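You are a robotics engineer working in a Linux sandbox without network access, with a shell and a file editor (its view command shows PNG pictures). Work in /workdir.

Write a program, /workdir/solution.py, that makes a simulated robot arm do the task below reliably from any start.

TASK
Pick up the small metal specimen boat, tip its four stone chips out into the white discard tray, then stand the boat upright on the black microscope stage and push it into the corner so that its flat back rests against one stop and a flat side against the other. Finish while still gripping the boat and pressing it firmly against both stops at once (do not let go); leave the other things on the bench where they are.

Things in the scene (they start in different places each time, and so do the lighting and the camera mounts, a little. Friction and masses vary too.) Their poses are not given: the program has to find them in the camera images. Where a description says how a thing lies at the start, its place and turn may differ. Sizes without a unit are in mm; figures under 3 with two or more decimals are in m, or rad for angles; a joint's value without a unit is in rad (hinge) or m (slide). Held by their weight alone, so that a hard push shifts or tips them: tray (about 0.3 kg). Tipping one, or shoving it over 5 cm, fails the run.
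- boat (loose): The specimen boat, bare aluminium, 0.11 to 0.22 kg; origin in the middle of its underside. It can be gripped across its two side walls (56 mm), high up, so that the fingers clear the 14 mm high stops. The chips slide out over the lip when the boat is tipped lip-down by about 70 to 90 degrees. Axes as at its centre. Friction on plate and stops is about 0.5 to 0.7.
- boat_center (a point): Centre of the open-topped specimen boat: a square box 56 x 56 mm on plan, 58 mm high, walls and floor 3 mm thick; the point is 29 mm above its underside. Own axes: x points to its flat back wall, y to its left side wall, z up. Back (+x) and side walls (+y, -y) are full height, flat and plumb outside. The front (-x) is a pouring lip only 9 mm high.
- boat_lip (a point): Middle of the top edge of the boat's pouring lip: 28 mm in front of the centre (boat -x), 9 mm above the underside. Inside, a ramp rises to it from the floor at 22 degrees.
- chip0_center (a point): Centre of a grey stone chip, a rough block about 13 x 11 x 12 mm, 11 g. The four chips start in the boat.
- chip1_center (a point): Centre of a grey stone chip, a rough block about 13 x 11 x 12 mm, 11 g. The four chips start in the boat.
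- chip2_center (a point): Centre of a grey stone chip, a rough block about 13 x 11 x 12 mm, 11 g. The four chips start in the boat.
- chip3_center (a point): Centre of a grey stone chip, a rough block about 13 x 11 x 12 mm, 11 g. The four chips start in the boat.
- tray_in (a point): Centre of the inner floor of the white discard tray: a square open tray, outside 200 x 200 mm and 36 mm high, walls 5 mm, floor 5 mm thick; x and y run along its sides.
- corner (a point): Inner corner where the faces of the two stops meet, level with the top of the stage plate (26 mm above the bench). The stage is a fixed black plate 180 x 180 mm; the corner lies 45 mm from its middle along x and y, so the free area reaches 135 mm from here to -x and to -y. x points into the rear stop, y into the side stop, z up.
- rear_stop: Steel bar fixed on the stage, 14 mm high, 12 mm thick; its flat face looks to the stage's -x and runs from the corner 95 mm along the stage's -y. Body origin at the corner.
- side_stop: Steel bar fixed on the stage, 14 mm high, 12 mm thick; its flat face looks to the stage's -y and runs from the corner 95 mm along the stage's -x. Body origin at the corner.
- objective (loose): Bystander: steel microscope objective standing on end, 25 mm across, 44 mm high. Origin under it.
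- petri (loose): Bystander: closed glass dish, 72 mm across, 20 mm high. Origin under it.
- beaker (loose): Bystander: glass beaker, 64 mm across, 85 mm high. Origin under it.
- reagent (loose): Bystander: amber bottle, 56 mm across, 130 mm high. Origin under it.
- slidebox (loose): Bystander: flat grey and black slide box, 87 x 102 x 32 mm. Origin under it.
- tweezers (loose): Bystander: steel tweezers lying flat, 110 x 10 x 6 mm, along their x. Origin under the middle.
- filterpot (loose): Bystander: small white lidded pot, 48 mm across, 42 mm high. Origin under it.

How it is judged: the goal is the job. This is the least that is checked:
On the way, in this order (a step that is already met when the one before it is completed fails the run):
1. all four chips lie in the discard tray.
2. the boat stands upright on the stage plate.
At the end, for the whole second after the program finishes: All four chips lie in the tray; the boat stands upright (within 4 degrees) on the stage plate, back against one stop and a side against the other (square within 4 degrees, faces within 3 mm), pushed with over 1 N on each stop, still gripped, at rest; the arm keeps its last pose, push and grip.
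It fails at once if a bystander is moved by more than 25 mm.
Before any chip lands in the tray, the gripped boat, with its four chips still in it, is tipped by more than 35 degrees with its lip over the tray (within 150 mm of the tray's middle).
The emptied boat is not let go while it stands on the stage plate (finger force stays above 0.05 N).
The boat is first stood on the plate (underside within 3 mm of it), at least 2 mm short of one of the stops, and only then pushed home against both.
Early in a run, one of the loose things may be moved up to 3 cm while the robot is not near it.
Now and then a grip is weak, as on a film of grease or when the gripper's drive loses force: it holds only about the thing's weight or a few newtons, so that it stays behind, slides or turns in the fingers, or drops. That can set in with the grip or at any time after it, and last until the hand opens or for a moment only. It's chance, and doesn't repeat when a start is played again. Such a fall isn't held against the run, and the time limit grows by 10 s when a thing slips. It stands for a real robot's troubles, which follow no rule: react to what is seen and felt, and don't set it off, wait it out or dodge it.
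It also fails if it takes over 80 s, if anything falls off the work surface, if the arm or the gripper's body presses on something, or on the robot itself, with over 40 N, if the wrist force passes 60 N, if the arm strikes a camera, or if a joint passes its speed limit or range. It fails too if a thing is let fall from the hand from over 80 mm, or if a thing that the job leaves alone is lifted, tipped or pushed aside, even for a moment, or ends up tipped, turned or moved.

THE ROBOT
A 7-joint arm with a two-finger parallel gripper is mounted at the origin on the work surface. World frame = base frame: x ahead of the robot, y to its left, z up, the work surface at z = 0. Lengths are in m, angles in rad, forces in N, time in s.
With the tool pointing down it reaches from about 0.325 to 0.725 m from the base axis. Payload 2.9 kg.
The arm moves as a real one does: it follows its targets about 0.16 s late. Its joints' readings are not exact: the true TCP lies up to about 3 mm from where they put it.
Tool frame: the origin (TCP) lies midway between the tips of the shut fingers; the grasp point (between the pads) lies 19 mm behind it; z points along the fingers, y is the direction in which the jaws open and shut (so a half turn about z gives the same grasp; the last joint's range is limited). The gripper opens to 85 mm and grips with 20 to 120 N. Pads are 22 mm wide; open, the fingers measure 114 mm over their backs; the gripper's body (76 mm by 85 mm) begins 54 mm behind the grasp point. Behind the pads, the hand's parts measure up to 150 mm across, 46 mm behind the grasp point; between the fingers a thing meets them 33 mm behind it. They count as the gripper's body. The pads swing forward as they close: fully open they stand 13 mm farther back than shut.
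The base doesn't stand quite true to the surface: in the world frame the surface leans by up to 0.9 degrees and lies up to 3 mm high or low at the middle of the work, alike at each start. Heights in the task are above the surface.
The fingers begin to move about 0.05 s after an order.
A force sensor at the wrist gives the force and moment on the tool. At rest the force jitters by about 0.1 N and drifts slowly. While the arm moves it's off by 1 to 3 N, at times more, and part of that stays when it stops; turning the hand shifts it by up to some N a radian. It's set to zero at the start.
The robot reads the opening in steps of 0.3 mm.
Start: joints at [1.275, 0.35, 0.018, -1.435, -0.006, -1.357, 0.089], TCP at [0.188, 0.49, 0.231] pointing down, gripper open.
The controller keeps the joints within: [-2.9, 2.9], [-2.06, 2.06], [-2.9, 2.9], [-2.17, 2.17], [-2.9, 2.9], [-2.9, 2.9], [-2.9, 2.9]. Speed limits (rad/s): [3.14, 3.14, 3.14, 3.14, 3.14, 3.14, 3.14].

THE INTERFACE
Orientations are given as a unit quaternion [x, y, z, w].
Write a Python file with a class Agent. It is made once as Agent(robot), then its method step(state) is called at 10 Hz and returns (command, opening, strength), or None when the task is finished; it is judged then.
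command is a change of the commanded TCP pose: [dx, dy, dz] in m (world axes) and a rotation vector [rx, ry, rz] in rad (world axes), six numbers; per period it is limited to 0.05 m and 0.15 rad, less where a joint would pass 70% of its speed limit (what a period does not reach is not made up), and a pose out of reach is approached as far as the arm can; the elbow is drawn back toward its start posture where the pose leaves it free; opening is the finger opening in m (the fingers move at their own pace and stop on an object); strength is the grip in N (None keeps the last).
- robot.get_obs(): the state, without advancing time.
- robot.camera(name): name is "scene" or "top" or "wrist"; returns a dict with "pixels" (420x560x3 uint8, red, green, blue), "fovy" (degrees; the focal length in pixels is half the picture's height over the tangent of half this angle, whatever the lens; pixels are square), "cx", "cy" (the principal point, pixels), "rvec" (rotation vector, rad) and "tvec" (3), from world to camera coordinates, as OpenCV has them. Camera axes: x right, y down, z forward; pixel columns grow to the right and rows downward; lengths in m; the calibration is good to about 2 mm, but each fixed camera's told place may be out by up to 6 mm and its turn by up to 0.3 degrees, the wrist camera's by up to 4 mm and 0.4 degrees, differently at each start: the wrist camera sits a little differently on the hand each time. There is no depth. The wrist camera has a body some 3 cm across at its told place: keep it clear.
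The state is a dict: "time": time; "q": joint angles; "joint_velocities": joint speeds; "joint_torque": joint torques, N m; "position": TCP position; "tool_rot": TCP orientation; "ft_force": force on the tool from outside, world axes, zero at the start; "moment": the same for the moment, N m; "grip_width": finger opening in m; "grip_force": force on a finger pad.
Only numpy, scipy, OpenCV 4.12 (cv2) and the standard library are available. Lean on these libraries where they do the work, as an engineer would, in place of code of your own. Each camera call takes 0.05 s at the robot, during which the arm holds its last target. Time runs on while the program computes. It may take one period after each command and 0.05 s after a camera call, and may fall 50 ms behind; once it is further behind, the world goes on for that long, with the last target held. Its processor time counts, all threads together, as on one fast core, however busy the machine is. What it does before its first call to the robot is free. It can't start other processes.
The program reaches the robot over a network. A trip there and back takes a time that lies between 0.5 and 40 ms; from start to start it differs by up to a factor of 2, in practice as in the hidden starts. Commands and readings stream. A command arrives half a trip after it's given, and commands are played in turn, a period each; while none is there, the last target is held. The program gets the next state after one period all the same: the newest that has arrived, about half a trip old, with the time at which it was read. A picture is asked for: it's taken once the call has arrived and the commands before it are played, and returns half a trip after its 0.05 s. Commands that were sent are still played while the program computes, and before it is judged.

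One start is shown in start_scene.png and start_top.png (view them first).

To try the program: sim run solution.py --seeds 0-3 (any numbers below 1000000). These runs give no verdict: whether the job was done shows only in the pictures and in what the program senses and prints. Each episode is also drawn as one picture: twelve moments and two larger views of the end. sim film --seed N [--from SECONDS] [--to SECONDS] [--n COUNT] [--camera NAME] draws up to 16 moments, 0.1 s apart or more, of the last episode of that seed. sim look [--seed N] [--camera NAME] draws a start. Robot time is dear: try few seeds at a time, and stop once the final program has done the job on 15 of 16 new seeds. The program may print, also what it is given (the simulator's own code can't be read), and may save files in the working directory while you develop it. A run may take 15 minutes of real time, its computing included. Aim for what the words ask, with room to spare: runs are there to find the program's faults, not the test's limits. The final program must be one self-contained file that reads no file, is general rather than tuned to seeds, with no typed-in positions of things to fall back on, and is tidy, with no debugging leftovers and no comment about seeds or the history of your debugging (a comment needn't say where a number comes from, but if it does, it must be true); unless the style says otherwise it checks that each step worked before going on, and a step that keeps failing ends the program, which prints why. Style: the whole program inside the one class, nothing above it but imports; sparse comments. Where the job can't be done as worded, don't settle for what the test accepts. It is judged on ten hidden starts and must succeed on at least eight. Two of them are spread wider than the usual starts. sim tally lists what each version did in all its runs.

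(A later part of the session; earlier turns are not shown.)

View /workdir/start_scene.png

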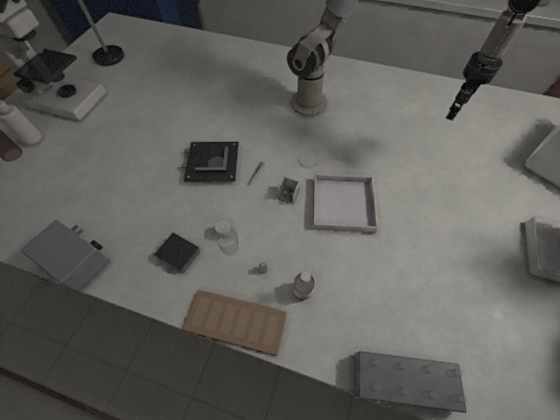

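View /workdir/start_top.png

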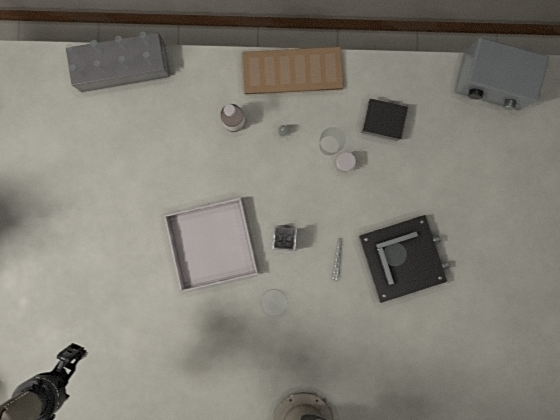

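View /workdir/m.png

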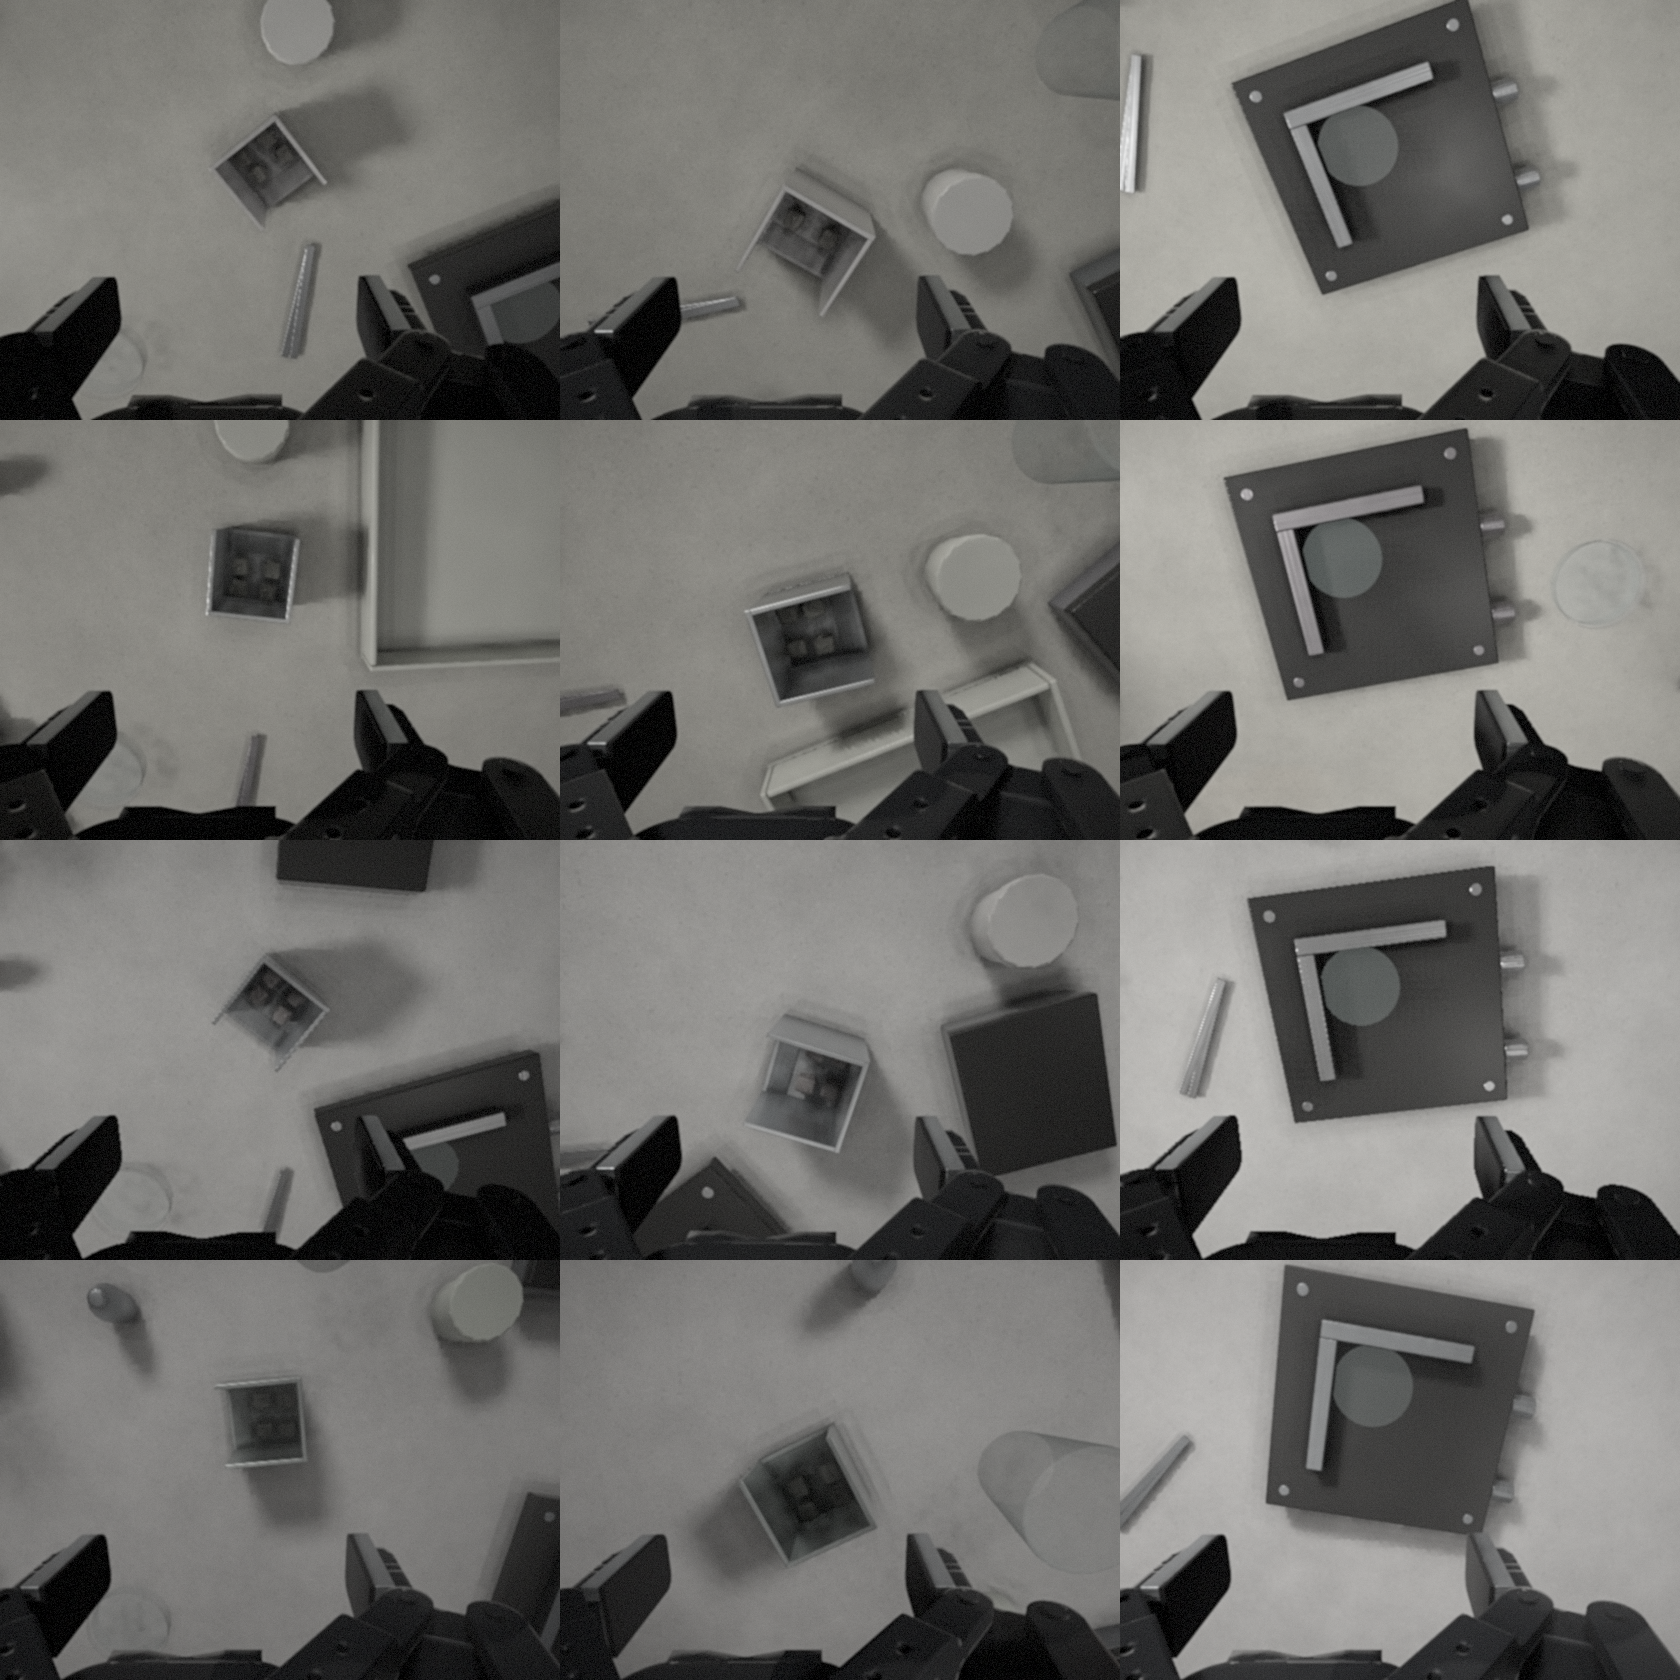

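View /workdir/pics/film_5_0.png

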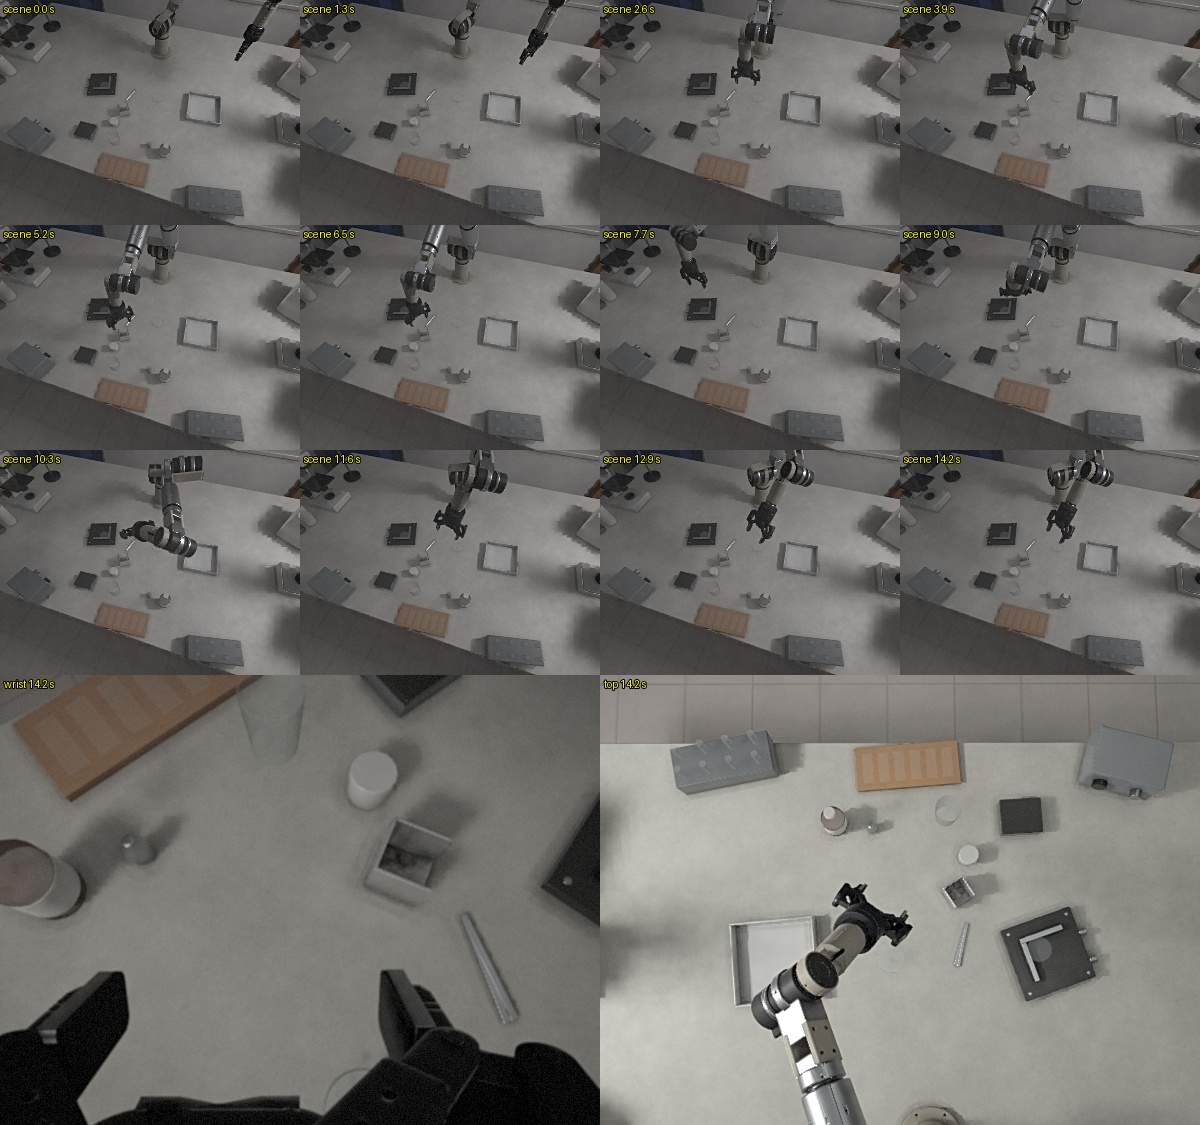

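```bash
cd /workdir; cat > kin.py <<'E'
import numpy as np,pickle,glob
from scipy.spatial.transform import Rotation as R
from scipy.optimize import least_squares
np.set_printoptions(precision=4,suppress=True,linewidth=150)
L=sum([pickle.load(open(f,'rb'))[0] for f in glob.glob('d/p_*')],[])
Q=np.array([s['q'] for s in L]);P=np.array([s['position'] for s in L]);Rt=R.from_quat([s['tool_rot'] for s in L])
print(Q.min(0),Q.max(0))
import itertools
res=[]
for sg in itertools.product([1,-1],repeat=6):
    ax=np.array([[0,0,1],[0,1,0],[0,0,1],[0,1,0],[0,0,1],[0,1,0],[0,0,1.]])*np.r_[1,sg][:,None]
    r=R.identity(len(Q))
    for i in range(7): r=r*R.from_rotvec(Q[:,i:i+1]*ax[i])
    d=r.inv()*Rt; res.append(((d*d.mean().inv()).magnitude().mean(),sg,d.mean().as_matrix()))
res.sort(key=lambda x:x[0]);print(res[0],res[1][:2])
ax=np.array([[0,0,1],[0,1,0],[0,0,1],[0,1,0],[0,0,1],[0,1,0],[0,0,1.]])*np.r_[1,res[0][1]][:,None]
r=R.identity(len(Q));A=[r.as_matrix()]
for i in range(7): r=r*R.from_rotvec(Q[:,i:i+1]*ax[i]);A.append(r.as_matrix())
A=np.concatenate(A,2).reshape(-1,24)
x=np.linalg.lstsq(A,P.ravel(),rcond=1e-6)[0];print(x.reshape(8,3),np.abs(A@x-P.ravel()).max())
log=pickle.load(open(sorted(glob.glob('d/p_*'))[0],'rb'))[0]
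for s in log[:-1:2]: print(round(s['time'],2),s['q'].round(2),((s['cp']-s['position'])*1e3).round(1),s['ft_force'].round(2),s['moment'].round(3))
E
python3 kin.py
```

```text
[-0.3612  0.1898 -0.382  -1.7207 -0.654  -2.3615 -1.0945] [ 1.271   0.9806  0.157  -0.5558  0.1712 -0.9973  1.258 ]
(np.float64(1.1320396415332313e-15), (1, 1, -1, 1, -1, 1), array([[-1., -0.,  0.],
       [ 0., -1.,  0.],
       [ 0.,  0.,  1.]])) (np.float64(0.2805363180905481), (1, -1, -1, 1, -1, 1))
[[-0.      0.      0.1139]
 [ 0.      0.0328  0.1139]
 [-0.      0.0328  0.2119]
 [ 0.     -0.0285  0.2119]
 [-0.     -0.0285  0.1927]
 [-0.     -0.0263  0.1927]
 [-0.     -0.0263  0.1564]
 [-0.      0.      0.1564]] 1.124100812432971e-15
0.0 [ 1.27  0.35  0.02 -1.44 -0.   -1.36  0.09] [ 1.3 -1.9 -0.2] [0. 0. 0.] [-0.003 -0.002 -0.005]
0.72 [ 1.27  0.35  0.02 -1.44 -0.   -1.36  0.09] [ 11.  -16.3  -2.6] [-0.85  0.09 -0.45] [0.022 0.045 0.005]
0.92 [ 1.27  0.33  0.01 -1.46 -0.   -1.35  0.09] [ 22.8 -36.5  -6.6] [-0.67  0.3  -0.68] [0.024 0.039 0.009]
1.12 [ 1.25  0.31 -0.02 -1.51  0.01 -1.33  0.1 ] [ 34.8 -53.8  -8.6] [-1.18  1.13 -0.18] [0.037 0.042 0.   ]
1.32 [ 1.2   0.27 -0.07 -1.57  0.02 -1.31  0.1 ] [ 42.4 -67.5 -10.3] [-1.49  0.6  -0.55] [ 0.043  0.038 -0.009]
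1.52 [ 1.14  0.23 -0.13 -1.63  0.03 -1.28  0.09] [ 49.2 -78.5 -11.7] [ 0.01  1.29 -0.19] [0.033 0.045 0.005]
1.72 [ 1.06  0.21 -0.19 -1.68  0.04 -1.25  0.08] [ 53.5 -85.7 -12.5] [ 0.17  1.54 -0.25] [ 0.022  0.018 -0.007]
1.92 [ 0.95  0.21 -0.25 -1.7   0.05 -1.23  0.04] [ 55.1 -88.5 -14.2] [0.62 0.22 0.34] [0.009 0.033 0.006]
2.12 [ 0.82  0.23 -0.31 -1.7   0.07 -1.22  0.  ] [ 57.1 -84.5 -12.6] [-0.97 -0.3   0.45] [-0.017  0.033  0.005]
2.32 [ 0.67  0.29 -0.35 -1.65  0.1  -1.22 -0.04] [ 53.2 -77.  -12. ] [-0.44  1.15  1.27] [-0.004 -0.003 -0.012]
2.52 [ 0.52  0.36 -0.37 -1.59  0.13 -1.22 -0.07] [ 44.8 -64.6 -11.2] [-0.48 -0.3  -0.45] [ 0.015  0.005 -0.016]
2.72 [ 0.39  0.43 -0.37 -1.51  0.15 -1.23 -0.07] [ 35.2 -48.1 -10.2] [ 0.46  0.67 -1.1 ] [-0.035 -0.007  0.003]
2.92 [ 0.29  0.48 -0.35 -1.43  0.16 -1.24 -0.06] [ 24.3 -29.7  -8.7] [ 1.01 -0.34 -0.35] [-0.022  0.006  0.003]
3.12 [ 0.21  0.52 -0.33 -1.38  0.16 -1.26 -0.05] [ 11.2 -10.5  -6.6] [ 0.56 -0.55 -0.54] [-0.018  0.001 -0.   ]
3.32 [ 0.17  0.54 -0.3  -1.35  0.16 -1.26 -0.03] [ 1.3 -2.5 -4.2] [ 0.36 -0.77 -0.2 ] [ 0.01  -0.01   0.002]
3.52 [ 0.16  0.55 -0.28 -1.34  0.14 -1.27 -0.02] [-1.4 -2.1 -2.8] [-0.34  0.08 -0.3 ] [0.008 0.043 0.002]
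3.72 [ 0.14  0.55 -0.25 -1.34  0.13 -1.27 -0.01] [-2.4 -2.4 -1.7] [-0.19 -0.1  -0.28] [ 0.006  0.014 -0.   ]
4.05 [ 0.13  0.54 -0.23 -1.35  0.11 -1.26 -0.01] [-0.  -2.5 -7.5] [-0.09 -0.04 -0.02] [ 0.006  0.028 -0.007]
4.25 [ 0.11  0.53 -0.2  -1.35  0.1  -1.26 -0.06] [  2.7  -2.6 -12.7] [ 0.22 -0.52  0.4 ] [-0.004  0.003 -0.004]
4.45 [ 0.08  0.53 -0.15 -1.36  0.08 -1.24 -0.19] [  4.6  -2.8 -17.4] [ 0.33  0.23 -0.5 ] [-0.001  0.021 -0.015]
4.65 [ 0.04  0.53 -0.1  -1.37  0.05 -1.22 -0.37] [  5.1  -2.8 -22.5] [ 0.24 -0.04 -0.32] [0.008 0.035 0.009]
4.85 [-0.    0.54 -0.04 -1.38  0.02 -1.2  -0.58] [  4.6  -2.7 -23.1] [ 0.04 -0.48 -0.34] [ 0.003  0.03  -0.007]
5.05 [-0.04  0.55  0.02 -1.39 -0.01 -1.18 -0.78] [  3.1  -2.5 -20.5] [-0.1  -0.09 -0.24] [ 0.007  0.015 -0.007]
5.25 [-0.07  0.56  0.06 -1.39 -0.03 -1.17 -0.95] [  0.8  -2.2 -15.8] [-0.22 -0.79  0.1 ] [-0.007  0.03  -0.006]
5.45 [-0.08  0.57  0.08 -1.4  -0.04 -1.16 -1.05] [ -1.8  -1.9 -10.7] [-0.38  0.06  0.08] [ 0.011  0.036 -0.005]
5.65 [-0.09  0.58  0.09 -1.4  -0.05 -1.16 -1.09] [-2.6 -1.9 -6.8] [-0.55  0.31  0.11] [ 0.01   0.026 -0.016]
5.85 [-0.09  0.58  0.09 -1.4  -0.05 -1.15 -1.09] [-2.3 -2.  -4.1] [-0.18  0.33 -0.15] [0.034 0.021 0.01 ]
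6.11 [-0.09  0.58  0.08 -1.4  -0.05 -1.15 -1.09] [-11.  -12.    0.4] [-0.23  0.57 -0.12] [ 0.025  0.037 -0.019]
6.31 [-0.09  0.58  0.07 -1.41 -0.04 -1.15 -1.08] [-29.5 -37.3  12.5] [-0.63  0.32 -0.87] [0.039 0.014 0.009]
6.51 [-0.09  0.54  0.03 -1.45 -0.01 -1.15 -1.02] [-47.9 -62.6  16.6] [-1.31  0.61 -0.52] [ 0.071 -0.021 -0.013]
6.71 [-0.13  0.49 -0.03 -1.5   0.02 -1.15 -0.92] [-56.9 -70.2  19. ] [1.23 0.49 0.84] [ 0.036  0.009 -0.002]
6.91 [-0.18  0.44 -0.1  -1.54  0.05 -1.15 -0.81] [-56.1 -65.9  17.6] [-0.88  0.73  0.75] [0.012 0.028 0.004]
7.11 [-0.24  0.4  -0.17 -1.56  0.07 -1.17 -0.71] [-42.3 -47.   12.7] [-0.26  0.68  0.68] [ 0.018  0.022 -0.01 ]
7.31 [-0.29  0.38 -0.21 -1.57  0.08 -1.19 -0.63] [-21.4 -22.4   5. ] [-0.08 -0.37  0.23] [-0.03  0.03 -0.01]
7.51 [-0.33  0.37 -0.22 -1.57  0.08 -1.21 -0.59] [-5.7 -5.9 -0.7] [-0.23  0.05 -0.03] [ 0.005  0.02  -0.007]
7.71 [-0.34  0.36 -0.22 -1.57  0.08 -1.21 -0.58] [-2.7 -2.3 -2.9] [ 0.13  0.25 -0.14] [ 0.016 -0.006 -0.006]
7.91 [-0.35  0.36 -0.2  -1.57  0.08 -1.21 -0.57] [-1.   0.8 -1.6] [ 0.27  0.14 -0.05] [ 0.019 -0.002 -0.009]
8.18 [-0.36  0.36 -0.19 -1.57  0.06 -1.22 -0.56] [11.7 23.2  8.2] [-0.29 -0.46 -0.03] [-0.032  0.007 -0.001]
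8.38 [-0.32  0.36 -0.16 -1.55  0.01 -1.27 -0.52] [26.4 49.9 17.9] [-0.74 -1.61  0.24] [-0.029  0.006  0.014]
8.57 [-0.23  0.39 -0.11 -1.48 -0.09 -1.39 -0.46] [35.2 69.1 25.5] [-0.12 -0.96 -1.17] [ 0.02  -0.069  0.005]
8.78 [-0.11  0.47 -0.04 -1.35 -0.2  -1.59 -0.42] [37.7 76.8 28.4] [ 1.73 -0.41 -0.14] [ 0.11  -0.168  0.013]
8.97 [ 0.01  0.59  0.04 -1.17 -0.31 -1.82 -0.42] [33.3 71.1 25.2] [-0.08 -0.96  0.99] [ 0.206 -0.274  0.005]
9.18 [ 0.11  0.73  0.1  -0.95 -0.44 -2.06 -0.49] [23.  52.4 16.8] [ 0.07  0.08 -0.28] [ 0.299 -0.302  0.006]
9.38 [ 0.2   0.86  0.15 -0.74 -0.56 -2.24 -0.6 ] [ 9.  20.8  5. ] [-0.05  0.19 -0.02] [ 0.359 -0.318  0.02 ]
9.57 [ 0.24  0.94  0.16 -0.61 -0.64 -2.34 -0.69] [ 0.5 -1.4 -2.8] [ 0.03  0.41 -0.35] [ 0.387 -0.32   0.009]
9.78 [ 0.25  0.97  0.15 -0.57 -0.65 -2.36 -0.71] [-1.4 -4.9 -3.8] [-0.35 -0.06 -0.35] [ 0.388 -0.326  0.013]
9.97 [ 0.25  0.98  0.13 -0.56 -0.65 -2.36 -0.72] [-2.1  1.7 -4.5] [-0.87  0.16 -0.34] [ 0.37  -0.331  0.009]
10.18 [ 0.25  0.98  0.12 -0.56 -0.64 -2.36 -0.72] [-1.3  3.9 -5.5] [-0.2   0.39 -0.35] [ 0.4   -0.342  0.013]
10.38 [ 0.26  0.98  0.1  -0.56 -0.6  -2.35 -0.67] [-2.7  5.7 -3.1] [-0.2  -0.06 -1.21] [ 0.398 -0.37   0.01 ]
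10.57 [ 0.26  0.95  0.08 -0.58 -0.53 -2.31 -0.56] [-3.5  9.4 -5. ] [-0.21 -0.28  0.01] [ 0.345 -0.331  0.009]
10.78 [ 0.26  0.89  0.05 -0.64 -0.43 -2.23 -0.39] [-3.8 12.8 -6.8] [-0.72 -0.63  0.09] [ 0.301 -0.294  0.02 ]
10.97 [ 0.27  0.8   0.02 -0.74 -0.33 -2.1  -0.2 ] [-4.2 15.  -8.3] [ 0.2  -0.52 -0.12] [ 0.248 -0.243 -0.   ]
11.18 [ 0.3   0.7  -0.03 -0.88 -0.24 -1.93  0.01] [-4.5 15.7 -9.5] [-0.82  0.06 -0.38] [ 0.216 -0.173  0.012]
11.38 [ 0.35  0.59 -0.09 -1.04 -0.19 -1.73  0.22] [ -4.7  14.9 -10.1] [ 0.07 -0.79  0.09] [ 0.168 -0.086  0.013]
11.57 [ 0.43  0.49 -0.15 -1.21 -0.18 -1.52  0.43] [ -4.6  13.  -10. ] [ 0.24 -0.47  0.33] [0.137 0.008 0.013]
11.78 [ 0.52  0.41 -0.21 -1.36 -0.2  -1.34  0.66] [-3.8  9.  -8.5] [ 0.08 -0.7   0.5 ] [ 0.154  0.082 -0.001]
11.97 [ 0.61  0.35 -0.25 -1.48 -0.26 -1.19  0.89] [-2.6  6.3 -7. ] [ 0.16 -0.81 -0.1 ] [ 0.162  0.183 -0.016]
12.18 [ 0.69  0.32 -0.29 -1.57 -0.33 -1.08  1.08] [-2.4  2.3 -5. ] [-0.01 -0.35 -0.32] [ 0.165  0.233 -0.005]
12.38 [ 0.74  0.31 -0.31 -1.62 -0.39 -1.02  1.21] [-2.2 -1.9 -3. ] [-0.32 -0.12  0.04] [ 0.163  0.275 -0.017]
12.57 [ 0.75  0.3  -0.32 -1.64 -0.41 -1.    1.25] [-2.4 -2.5 -2.6] [0.16 0.09 0.22] [ 0.197  0.263 -0.019]
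12.78 [ 0.75  0.3  -0.31 -1.65 -0.42 -1.    1.26] [-2.1 -1.7 -3.2] [ 0.08 -0.02  0.09] [ 0.189  0.271 -0.015]
```

```bash
cd /workdir; cat > ik.py <<'E'
import numpy as np
from scipy.spatial.transform import Rotation as R
np.set_printoptions(precision=2,suppress=True,linewidth=170)
AX=np.array([[0,0,1],[0,1,0],[0,0,1],[0,-1,0],[0,0,1],[0,-1,0],[0,0,1.]])
LK=np.array([[0,0,.2278],[0,.0656,0],[0,0,.4238],[0,-.057,0],[0,0,.3854],[0,-.0526,0],[0,0,.3128]])
Q0=np.array([1.275, 0.35, 0.018, -1.435, -0.006, -1.357, 0.089])
def fk(q):
    r=np.eye(3);p=np.zeros(3);O=[];Z=[]
    for i in range(7):
        O.append(p);Z.append(r@AX[i]);r=r@R.from_rotvec(AX[i]*q[i]).as_matrix();p=p+r@LK[i]
    O,Z=np.array(O),np.array(Z)
    return p,r@np.diag([-1,-1,1]),np.vstack([np.cross(Z,p-O).T,Z.T]),O,Z
def ik(q,P,Rt,n=6):
    for i in range(n):
        p,r,J,O,Z=fk(q);e=np.r_[P-p,R.from_matrix(Rt@r.T).as_rotvec()]
        Ji=J.T@np.linalg.inv(J@J.T+1e-4*np.eye(6));d=np.zeros(7);d[2]=(Q0-q)[2]
        q=q+np.clip(Ji@e+(np.eye(7)-Ji@J)@d*.5,-.4,.4)
    return q,np.linalg.norm(e),O,Z
D=lambda y,t=0:R.from_euler('ZYX',[y,-t,np.pi]).as_matrix()
if __name__=='__main__':
  print(fk(Q0)[:2])
  for r in (.45,.58,.72):
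    for rel in np.radians([-120,-100,-80,-60,-40,0,40,60,80,100,120]):
        q=Q0.copy();q[0]=0;q=ik(q,np.array([r,0,.1]),D(0),20)[0];q=ik(q,np.array([r,0,.1]),D(rel),20)[0];sp=0;m6=9;m4=0
        for t in np.radians(np.arange(0,101,5)):
            qn,e,O,Z=ik(q,np.array([r,0,.1]),D(rel,t));sp=max(sp,abs(qn-q).max()/np.radians(5));q=qn;m6=min(m6,abs(q[5]));m4=max(m4,-q[3])
            if abs(t-np.pi/2)<.01: s=(q.copy(),O[6],O[6]+(O[5]-O[6])*.095/.0526,e)
        print(r,round(np.degrees(rel)),*s[:3],round(s[3],3),'rate',round(sp,1),'min6',round(m6,2),'max4',round(m4,2))
E
OMP_NUM_THREADS=1 python3 ik.py
```

```text
(array([0.19, 0.49, 0.23]), array([[ 0.36,  0.93, -0.  ],
       [ 0.93, -0.36, -0.  ],
       [-0.  , -0.  , -1.  ]]))
0.45 -120 [ 0.46  1.2   0.01 -1.26 -0.7  -2.13  2.74] [0.61 0.27 0.1 ] [0.53 0.31 0.06] 0.0 rate 1.0 min6 0.97 max4 1.86
0.45 -100 [ 0.58  1.09  0.01 -1.57 -0.87 -1.9   2.79] [0.5  0.31 0.1 ] [0.42 0.32 0.07] 0.0 rate 1.3 min6 0.97 max4 1.86
0.45 -80 [ 0.69  0.99  0.01 -1.88 -1.07 -1.71  2.91] [0.4  0.31 0.1 ] [0.3  0.29 0.08] 0.0 rate 1.4 min6 0.94 max4 2.0
0.45 -60 [ 0.74  0.92  0.01 -2.19 -1.34 -1.58  3.12] [0.29 0.27 0.1 ] [0.21 0.22 0.1 ] 0.0 rate 1.8 min6 0.81 max4 2.27
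0.45 -40 [ 0.69  0.91  0.01 -2.48 -1.74 -1.62  3.39] [0.21 0.2  0.1 ] [0.15 0.13 0.12] 0.0 rate 2.7 min6 0.6 max4 2.54
0.45 0 [ 0.25  1.18  0.04 -2.66  0.35  2.25  0.18] [ 0.14 -0.    0.1 ] [0.14 0.09 0.08] 0.0 rate 6.7 min6 0.02 max4 2.75
0.45 40 [-0.83  0.91  0.03 -2.21  1.63 -1.55 -3.12] [ 0.21 -0.2   0.1 ] [ 0.27 -0.27  0.1 ] 0.0 rate 2.5 min6 0.65 max4 2.27
0.45 60 [-0.76  0.92  0.03 -1.93  1.35 -1.61 -2.85] [ 0.29 -0.27  0.1 ] [ 0.37 -0.32  0.13] 0.0 rate 1.7 min6 0.85 max4 2.01
0.45 80 [-0.66  0.99  0.03 -1.64  1.15 -1.77 -2.67] [ 0.4  -0.31  0.1 ] [ 0.48 -0.32  0.14] 0.0 rate 1.4 min6 0.96 max4 1.86
0.45 100 [-0.53  1.09  0.03 -1.35  0.99 -1.98 -2.56] [ 0.5  -0.31  0.1 ] [ 0.58 -0.29  0.15] 0.0 rate 1.3 min6 0.97 max4 1.86
0.45 120 [-0.4   1.2   0.03 -1.07  0.87 -2.21 -2.5 ] [ 0.61 -0.27  0.1 ] [ 0.67 -0.23  0.16] 0.0 rate 1.2 min6 0.97 max4 1.86
0.58 -120 [ 0.37  1.53  0.01 -0.53 -1.04 -2.33  2.29] [0.74 0.27 0.1 ] [0.68 0.3  0.03] 0.0 rate 1.1 min6 1.11 max4 1.45
0.58 -100 [ 0.47  1.28  0.01 -1.1  -1.07 -2.01  2.5 ] [0.63 0.31 0.1 ] [0.56 0.32 0.04] 0.0 rate 1.0 min6 1.11 max4 1.45
0.58 -80 [ 0.54  1.11  0.01 -1.53 -1.25 -1.75  2.67] [0.53 0.31 0.1 ] [0.44 0.29 0.06] 0.0 rate 1.2 min6 1.07 max4 1.62
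0.58 -60 [ 0.55  0.99  0.01 -1.9  -1.54 -1.58  2.89] [0.42 0.27 0.1 ] [0.34 0.22 0.08] 0.0 rate 1.6 min6 0.87 max4 1.95
0.58 -40 [ 0.45  0.92  0.01 -2.2  -1.99 -1.57  3.12] [0.34 0.2  0.1 ] [0.28 0.13 0.1 ] 0.0 rate 2.7 min6 0.6 max4 2.24
0.58 0 [ 0.14  0.93  0.02 -2.39  0.16  1.75  0.01] [ 0.27 -0.    0.1 ] [0.27 0.09 0.1 ] 0.0 rate 2.6 min6 0.03 max4 2.43
0.58 40 [-0.61  0.92  0.03 -1.95  1.83 -1.47 -2.88] [ 0.34 -0.2   0.1 ] [ 0.4  -0.27  0.12] 0.0 rate 2.3 min6 0.67 max4 1.98
0.58 60 [-0.6   0.99  0.03 -1.63  1.5  -1.58 -2.62] [ 0.42 -0.27  0.1 ] [ 0.49 -0.31  0.15] 0.0 rate 1.4 min6 0.93 max4 1.69
0.58 80 [-0.54  1.11  0.03 -1.27  1.29 -1.79 -2.41] [ 0.53 -0.31  0.1 ] [ 0.6  -0.32  0.16] 0.0 rate 1.1 min6 1.1 max4 1.46
0.58 100 [-0.45  1.28  0.03 -0.86  1.19 -2.07 -2.23] [ 0.63 -0.31  0.1 ] [ 0.69 -0.3   0.18] 0.0 rate 1.0 min6 1.11 max4 1.45
0.58 120 [-0.35  1.53  0.04 -0.29  1.25 -2.4  -1.94] [ 0.74 -0.27  0.1 ] [ 0.77 -0.25  0.19] 0.0 rate 1.3 min6 1.11 max4 1.45
0.72 -120 [ 0.05  1.16  1.5  -0.38 -1.05 -2.67  2.5 ] [0.74 0.34 0.21] [0.7  0.42 0.18] 0.951 rate 3.0 min6 1.39 max4 0.83
0.72 -100 [ 0.31  1.54  0.44 -0.28 -1.84 -2.33  2.01] [0.67 0.39 0.01] [ 0.66  0.35 -0.08] 0.468 rate 2.7 min6 1.39 max4 0.83
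0.72 -80 [ 0.43  1.35  0.01 -0.96 -1.4  -1.77  2.33] [0.67 0.31 0.1 ] [0.6  0.3  0.03] 0.0 rate 1.0 min6 1.3 max4 1.06
0.72 -60 [ 0.42  1.14  0.01 -1.47 -1.66 -1.53  2.61] [0.56 0.27 0.1 ] [0.49 0.23 0.05] 0.0 rate 1.4 min6 1.0 max4 1.51
0.72 -40 [ 0.32  1.01  0.01 -1.82 -2.1  -1.42  2.87] [0.48 0.2  0.1 ] [0.42 0.13 0.07] 0.0 rate 2.5 min6 0.65 max4 1.86
0.72 0 [ 0.09  0.93  0.02 -2.03  0.1   1.39 -0.04] [ 0.41 -0.    0.1 ] [0.41 0.09 0.1 ] 0.0 rate 1.9 min6 0.01 max4 2.05
0.72 40 [-0.47  1.01  0.03 -1.58  1.92 -1.34 -2.63] [ 0.48 -0.2   0.1 ] [ 0.53 -0.26  0.15] 0.0 rate 2.1 min6 0.72 max4 1.6
0.72 60 [-0.48  1.13  0.03 -1.21  1.59 -1.51 -2.34] [ 0.56 -0.27  0.1 ] [ 0.62 -0.3   0.17] 0.0 rate 1.3 min6 1.07 max4 1.25
0.72 80 [-0.45  1.34  0.03 -0.7   1.42 -1.79 -2.05] [ 0.67 -0.31  0.1 ] [ 0.71 -0.32  0.18] 0.0 rate 1.0 min6 1.35 max4 0.87
0.72 100 [-0.45  1.79  0.06  0.27  1.56 -2.15 -1.57] [ 0.73 -0.34  0.29] [ 0.73 -0.31  0.38] 0.425 rate 3.9 min6 1.39 max4 0.83
0.72 120 [-0.72  2.   -0.16  0.54  1.86 -2.68 -1.67] [ 0.78 -0.25  0.24] [ 0.78 -0.19  0.32] 0.544 rate 9.2 min6 1.39 max4 0.83
```

```bash
cd /workdir; cat > vis.py <<'E'
import itertools
import cv2
import numpy as np
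from scipy.spatial.transform import Rotation as Rot


class Agent:
    def build_models(self):
        h, w, top = .028, .025, .058
        edges = [((h, -h, top), (h, h, top)), ((w, -w, top), (w, w, top)), ((h, -h, 0), (h, h, 0)),
                 ((-h, -h, 0), (-h, h, 0)), ((-h, -w, .009), (-h, w, .009)),
                 ((-.013, -w, .003), (-.013, w, .003))]
        for s in (1, -1):
            edges += self.chain((-h, s * h, 0), (-h, s * h, top), (h, s * h, top), (h, s * h, 0), (-h, s * h, 0))
            edges += self.chain((-.013, s * w, .003), (-h, s * w, .009), (-h, s * w, top), (w, s * w, top),
                                (w, s * w, .003))
        solids = [((-h, w, 0), (h, h, top)), ((-h, -h, 0), (h, -w, top)), ((w, -h, 0), (h, h, top)),
                  ((-h, -h, 0), (h, h, .003)), ((-h, -h, 0), (-.027, h, .0085))]
        self.boat_model = self.model(edges, solids, .006, origin=(0, 0, .029))

        edges = [e for a, z in ((.1, 0), (.1, .036), (.095, .036), (.095, .005)) for e in self.ring(-a, -a, a, a, z)]
        solids = [((-.1, -.1, 0), (.1, -.095, .036)), ((-.1, .095, 0), (.1, .1, .036)),
                  ((-.1, -.1, 0), (-.095, .1, .036)), ((.095, -.1, 0), (.1, .1, .036))]
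        self.tray_model = self.model(edges, solids, .02)

        edges = self.ring(-.135, -.135, .045, .045, 0) + self.chain(
            *[(x, y, .014) for x, y in ((0, 0), (0, -.095), (.012, -.095), (.012, .012), (-.095, .012),
                                        (-.095, 0), (0, 0))])
        solids = [((0, -.095, 0), (.012, .012, .014)), ((-.095, 0, 0), (.012, .012, .014))]
        self.stage_model = self.model(edges, solids, .008)

    @staticmethod
    def chain(*points):
        return list(zip(points, points[1:]))

    def ring(self, x0, y0, x1, y1, z):
        return self.chain((x0, y0, z), (x1, y0, z), (x1, y1, z), (x0, y1, z), (x0, y0, z))

    @staticmethod
    def model(edges, solids, spacing, origin=(0, 0, 0)):
        points, steps = [], []
        for a, b in np.array(edges, float):
            n = max(1, round(np.linalg.norm(b - a) / spacing))
            points += [a + (b - a) * (i + .5) / n for i in range(n)]
            steps += [(b - a) / n] * n
        return np.array(points) - origin, np.array(steps), np.array(solids, float) - origin

    def make_view(self, shot):
        pixels = shot["pixels"]
        grey = cv2.GaussianBlur(pixels.astype(np.float32).mean(2), (0, 0), .8)
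        grad = (cv2.Scharr(grey, -1, 1, 0) + 1j * cv2.Scharr(grey, -1, 0, 1)) / 32
        size = np.abs(grad) + 1e-6
        field = (grad / size) ** 2 * size / (size + .04 * grey.mean())
        rot = Rot.from_rotvec(shot["rvec"]).as_matrix()
        return dict(pixels=pixels, grey=grey, rot=rot, eye=-rot.T @ np.ravel(shot["tvec"]),
                    focal=len(pixels) / 2 / np.tan(np.radians(shot["fovy"]) / 2),
                    centre=complex(shot["cx"], shot["cy"]),
                    field={0: np.dstack([field.real, field.imag]).astype(np.float32)})

    @staticmethod
    def project(view, points):
        c = (points - view["eye"]) @ view["rot"].T
        return (c[..., 0] + 1j * c[..., 1]) * (view["focal"] / np.maximum(c[..., 2], .01)) + view["centre"]

    @staticmethod
    def sample(image, pixel):
        return cv2.remap(image, pixel.real.astype(np.float32), pixel.imag.astype(np.float32), cv2.INTER_LINEAR)

    @staticmethod
    def hidden(points, eye, solids):
        ray = (eye - points)[:, None] + 1e-9
        a = (solids[:, 0] + 2e-4 - points[:, None]) / ray
        b = (solids[:, 1] - 2e-4 - points[:, None]) / ray
        return (np.maximum(np.minimum(a, b).max(2), 0) < np.maximum(a, b).min(2)).any(1)

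    def score(self, model, views, rot, pos, rots, places, blur):
        """Edge agreement of many poses; visibility and edge directions are taken at (rot, pos)."""
        points, steps, solids = model
        total = 0
        for view in views:
            seen = ~self.hidden(points, (view["eye"] - pos) @ rot, solids)
            world = points[seen] @ rot.T + pos
            along = self.project(view, world + steps[seen] @ rot.T) - self.project(view, world)
            length = np.abs(along) + 1e-9
            weight = -along ** 2 / length / length.sum()
            pixel = self.project(view, points[seen] @ np.swapaxes(rots, -1, -2) + places[:, None])
            if blur not in view["field"]:
                view["field"][blur] = cv2.GaussianBlur(view["field"][0], (0, 0), blur)
            found = self.sample(view["field"][blur], pixel)
            total = total + found[..., 0] @ weight.real + found[..., 1] @ weight.imag
        return total / len(views)

    def refine(self, model, views, rot, pos, moves, blur=2):
        """Cross-entropy search along the given rows of (shift, rotation vector)."""
        rng = np.random.default_rng(0)
        spread = np.eye(len(moves))
        for b in (blur, blur, 1, 1, 1, 0, 0, 0):
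            draws = rng.multivariate_normal(np.zeros(len(moves)), spread, 120)
            draws[0] = 0
            delta = draws @ moves
            scores = self.score(model, views, rot, pos, Rot.from_rotvec(delta[:, 3:]).as_matrix() @ rot,
                                pos + delta[:, :3], b)
            elite = np.argsort(-scores)[:12]
            spread = .25 * spread + .75 * np.atleast_2d(np.cov(draws[elite].T))
            mean = delta[elite[:6]].mean(0)
            rot, pos = Rot.from_rotvec(mean[3:]).as_matrix() @ rot, pos + mean[:3]
        return scores.max(), rot, pos

    def search(self, model, views, rots, places, moves, blur=2, keep=6):
        coarse = []
        for rot in rots:
            scores = self.score(model, views, rot, places.mean(0), rot, places, blur)
            coarse.append((scores.max(), rot, places[scores.argmax()]))
        coarse.sort(key=lambda c: -c[0])
        self.all=sorted((self.refine(model, views, r, p, moves, blur) for _, r, p in coarse[:keep]), key=lambda c: -c[0])
        return self.all[0]

    @staticmethod
    def grid(centre, reach, step):
        ticks = np.arange(-reach, reach + 1e-6, step)
        return np.array([(x, y, 0) for x in ticks for y in ticks]) + centre

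    @staticmethod
    def turn(yaw, tilt=0.):
        return Rot.from_euler("ZY", [yaw, -tilt]).as_matrix()

    @staticmethod
    def flat_moves(shift, rise, yaw):
        return np.diag([shift, shift, rise, 0, 0, yaw])[[0, 1, 2, 5]]
E
cat > dbg.py <<'E'
import cv2,numpy as np
def draw(A,view,model,rot,pos,im=None,k=1,col=(0,0,255)):
    if im is None: im=cv2.resize(cv2.convertScaleAbs(view['pixels'][...,::-1],alpha=1.3),None,fx=k,fy=k,interpolation=cv2.INTER_CUBIC)
    P,S,B=model; v=~A.hidden(P,(view['eye']-pos)@rot,B)
    for p in A.project(view,P[v]@rot.T+pos): cv2.circle(im,(int(((p.real+.5)*k-.5)*16),int(((p.imag+.5)*k-.5)*16)),14,col,-1,cv2.LINE_AA,4)
    return im
def tile(ims,n):
    ims=list(ims)
    while len(ims)%n: ims.append(ims[0]*0)
    return np.vstack([np.hstack(ims[i:i+n]) for i in range(0,len(ims),n)])
yaw=lambda r:round(float(np.degrees(np.arctan2(r[1,0],r[0,0]))),1)
E
cat > t1.py <<'E'
from vis import *; from dbg import *; import pickle,glob,time
np.set_printoptions(precision=4,suppress=True,linewidth=170)
A=Agent();A.build_models();out=[]
for f in sorted(glob.glob('d/p_*')):
    log,pics,(ps,pt,pb)=pickle.load(open(f,'rb')); V={(t,n):A.make_view(c) for t,n,c,s in pics}
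    for key in [('start','top'),('start','scene'),('boat','wrist'),('boat2','wrist')]:
        v=V[key];t=time.time()
        s,r,p=A.search(A.boat_model,[v],[A.turn(a) for a in np.radians(np.arange(0,360,6))],A.grid([*pb,.029],.03,.003),A.flat_moves(.002,.003 if key[1]=='wrist' else 0,.05),blur=2 if key[1]=='wrist' else 1,keep=10)
        print(key,round(s,3),yaw(r),p,[(round(a,2),yaw(b)) for a,b,c in A.all[1:] if abs(yaw(b)-yaw(r))>10][:2],round(time.time()-t,2))
        if key[1]=='wrist': out.append(draw(A,v,A.boat_model,r,p,k=2)[160:680,280:800])
    for key in [('start','top'),('start','scene'),('stage','wrist')]:
        v=V[key];t=time.time()
        s,r,p=A.search(A.stage_model,[v],[A.turn(a) for a in np.radians(np.arange(-40,40,4))],A.grid([*(ps+.045),.026],.05,.005),A.flat_moves(.003,.003 if key[1]=='wrist' else 0,.03))
        print(key,round(s,3),yaw(r),p,round(time.time()-t,2))
    out.append(cv2.resize(draw(A,v,A.stage_model,r,p,k=2)[:700,200:900],(520,520)))
cv2.imwrite('m.png',tile(out,3))
E
export OMP_NUM_THREADS=1; python3 t1.py
```

View /workdir/m.png

```text
('start', 'top') 0.466 35.3 [ 0.5904 -0.0687  0.029 ] [(np.float64(0.44), -57.9), (np.float64(0.44), -57.9)] 0.56
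('start', 'scene') 0.35 122.3 [ 0.5982 -0.0564  0.029 ] [(np.float64(0.32), 30.4), (np.float64(0.32), 30.5)] 0.68
('boat', 'wrist') 0.557 31.9 [ 0.5845 -0.0671  0.0198] [(np.float64(0.51), -147.6), (np.float64(0.51), -147.6)] 0.89
('boat2', 'wrist') 0.534 31.6 [ 0.5869 -0.0691  0.0288] [(np.float64(0.44), -59.1), (np.float64(0.42), -59.1)] 0.89
('start', 'top') 0.759 18.9 [ 0.4697 -0.2273  0.026 ] 0.48
('start', 'scene') 0.653 18.7 [ 0.4608 -0.2296  0.026 ] 0.37
('stage', 'wrist') 0.784 18.7 [ 0.4665 -0.2293  0.0251] 0.3
('start', 'top') 0.501 -103.4 [ 0.6037 -0.1021  0.029 ] [(np.float64(0.41), 75.8), (np.float64(0.4), 76.1)] 0.66
('start', 'scene') 0.462 165.3 [ 0.6071 -0.0964  0.029 ] [(np.float64(0.36), 72.0), (np.float64(0.36), 71.8)] 0.75
('boat', 'wrist') 0.561 163.6 [ 0.6039 -0.1007  0.0286] [(np.float64(0.55), -15.4), (np.float64(0.54), -15.5)] 0.65
('boat2', 'wrist') 0.528 163.9 [ 0.6025 -0.1009  0.0272] [(np.float64(0.44), -17.0), (np.float64(0.44), -17.1)] 0.92
('start', 'top') 0.704 10.9 [0.4944 0.2922 0.026 ] 0.42
('start', 'scene') 0.707 11.1 [0.5007 0.2971 0.026 ] 0.33
('stage', 'wrist') 0.781 10.4 [0.4949 0.2986 0.0202] 0.38
('start', 'top') 0.579 -47.7 [ 0.6192 -0.112   0.029 ] [(np.float64(0.48), 43.9), (np.float64(0.48), 43.7)] 0.61
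('start', 'scene') 0.539 130.4 [ 0.6131 -0.1069  0.029 ] [(np.float64(0.52), -137.9), (np.float64(0.52), -137.8)] 0.58
('boat', 'wrist') 0.522 -48.2 [ 0.6113 -0.1129  0.0273] [(np.float64(0.4), -138.6), (np.float64(0.39), 132.4)] 0.6
('boat2', 'wrist') 0.563 -48.3 [ 0.6132 -0.1155  0.0261] [(np.float64(0.48), -138.5), (np.float64(0.48), -138.4)] 0.68
('start', 'top') 0.779 7.5 [ 0.4914 -0.1827  0.026 ] 0.33
('start', 'scene') 0.755 7.3 [ 0.4893 -0.1745  0.026 ] 0.3
('stage', 'wrist') 0.776 7.0 [ 0.4851 -0.1846  0.022 ] 0.33
('start', 'top') 0.539 5.5 [0.6277 0.0001 0.029 ] [(np.float64(0.54), -87.3), (np.float64(0.54), -87.4)] 0.92
('start', 'scene') 0.522 -83.5 [ 0.6398 -0.0098  0.029 ] [(np.float64(0.47), 7.2), (np.float64(0.47), 7.4)] 0.71
('boat', 'wrist') 0.543 -84.9 [ 0.6345 -0.0077  0.0181] [(np.float64(0.48), 94.8), (np.float64(0.48), 94.7)] 0.63
('boat2', 'wrist') 0.497 -85.2 [ 0.6338 -0.0103  0.0279] [(np.float64(0.42), 94.9), (np.float64(0.42), 94.9)] 0.9
('start', 'top') 0.768 -8.9 [ 0.5211 -0.2496  0.026 ] 0.43
('start', 'scene') 0.722 -9.2 [ 0.5308 -0.2551  0.026 ] 0.39
('stage', 'wrist') 0.746 -9.5 [ 0.5256 -0.2575  0.0237] 0.44
```

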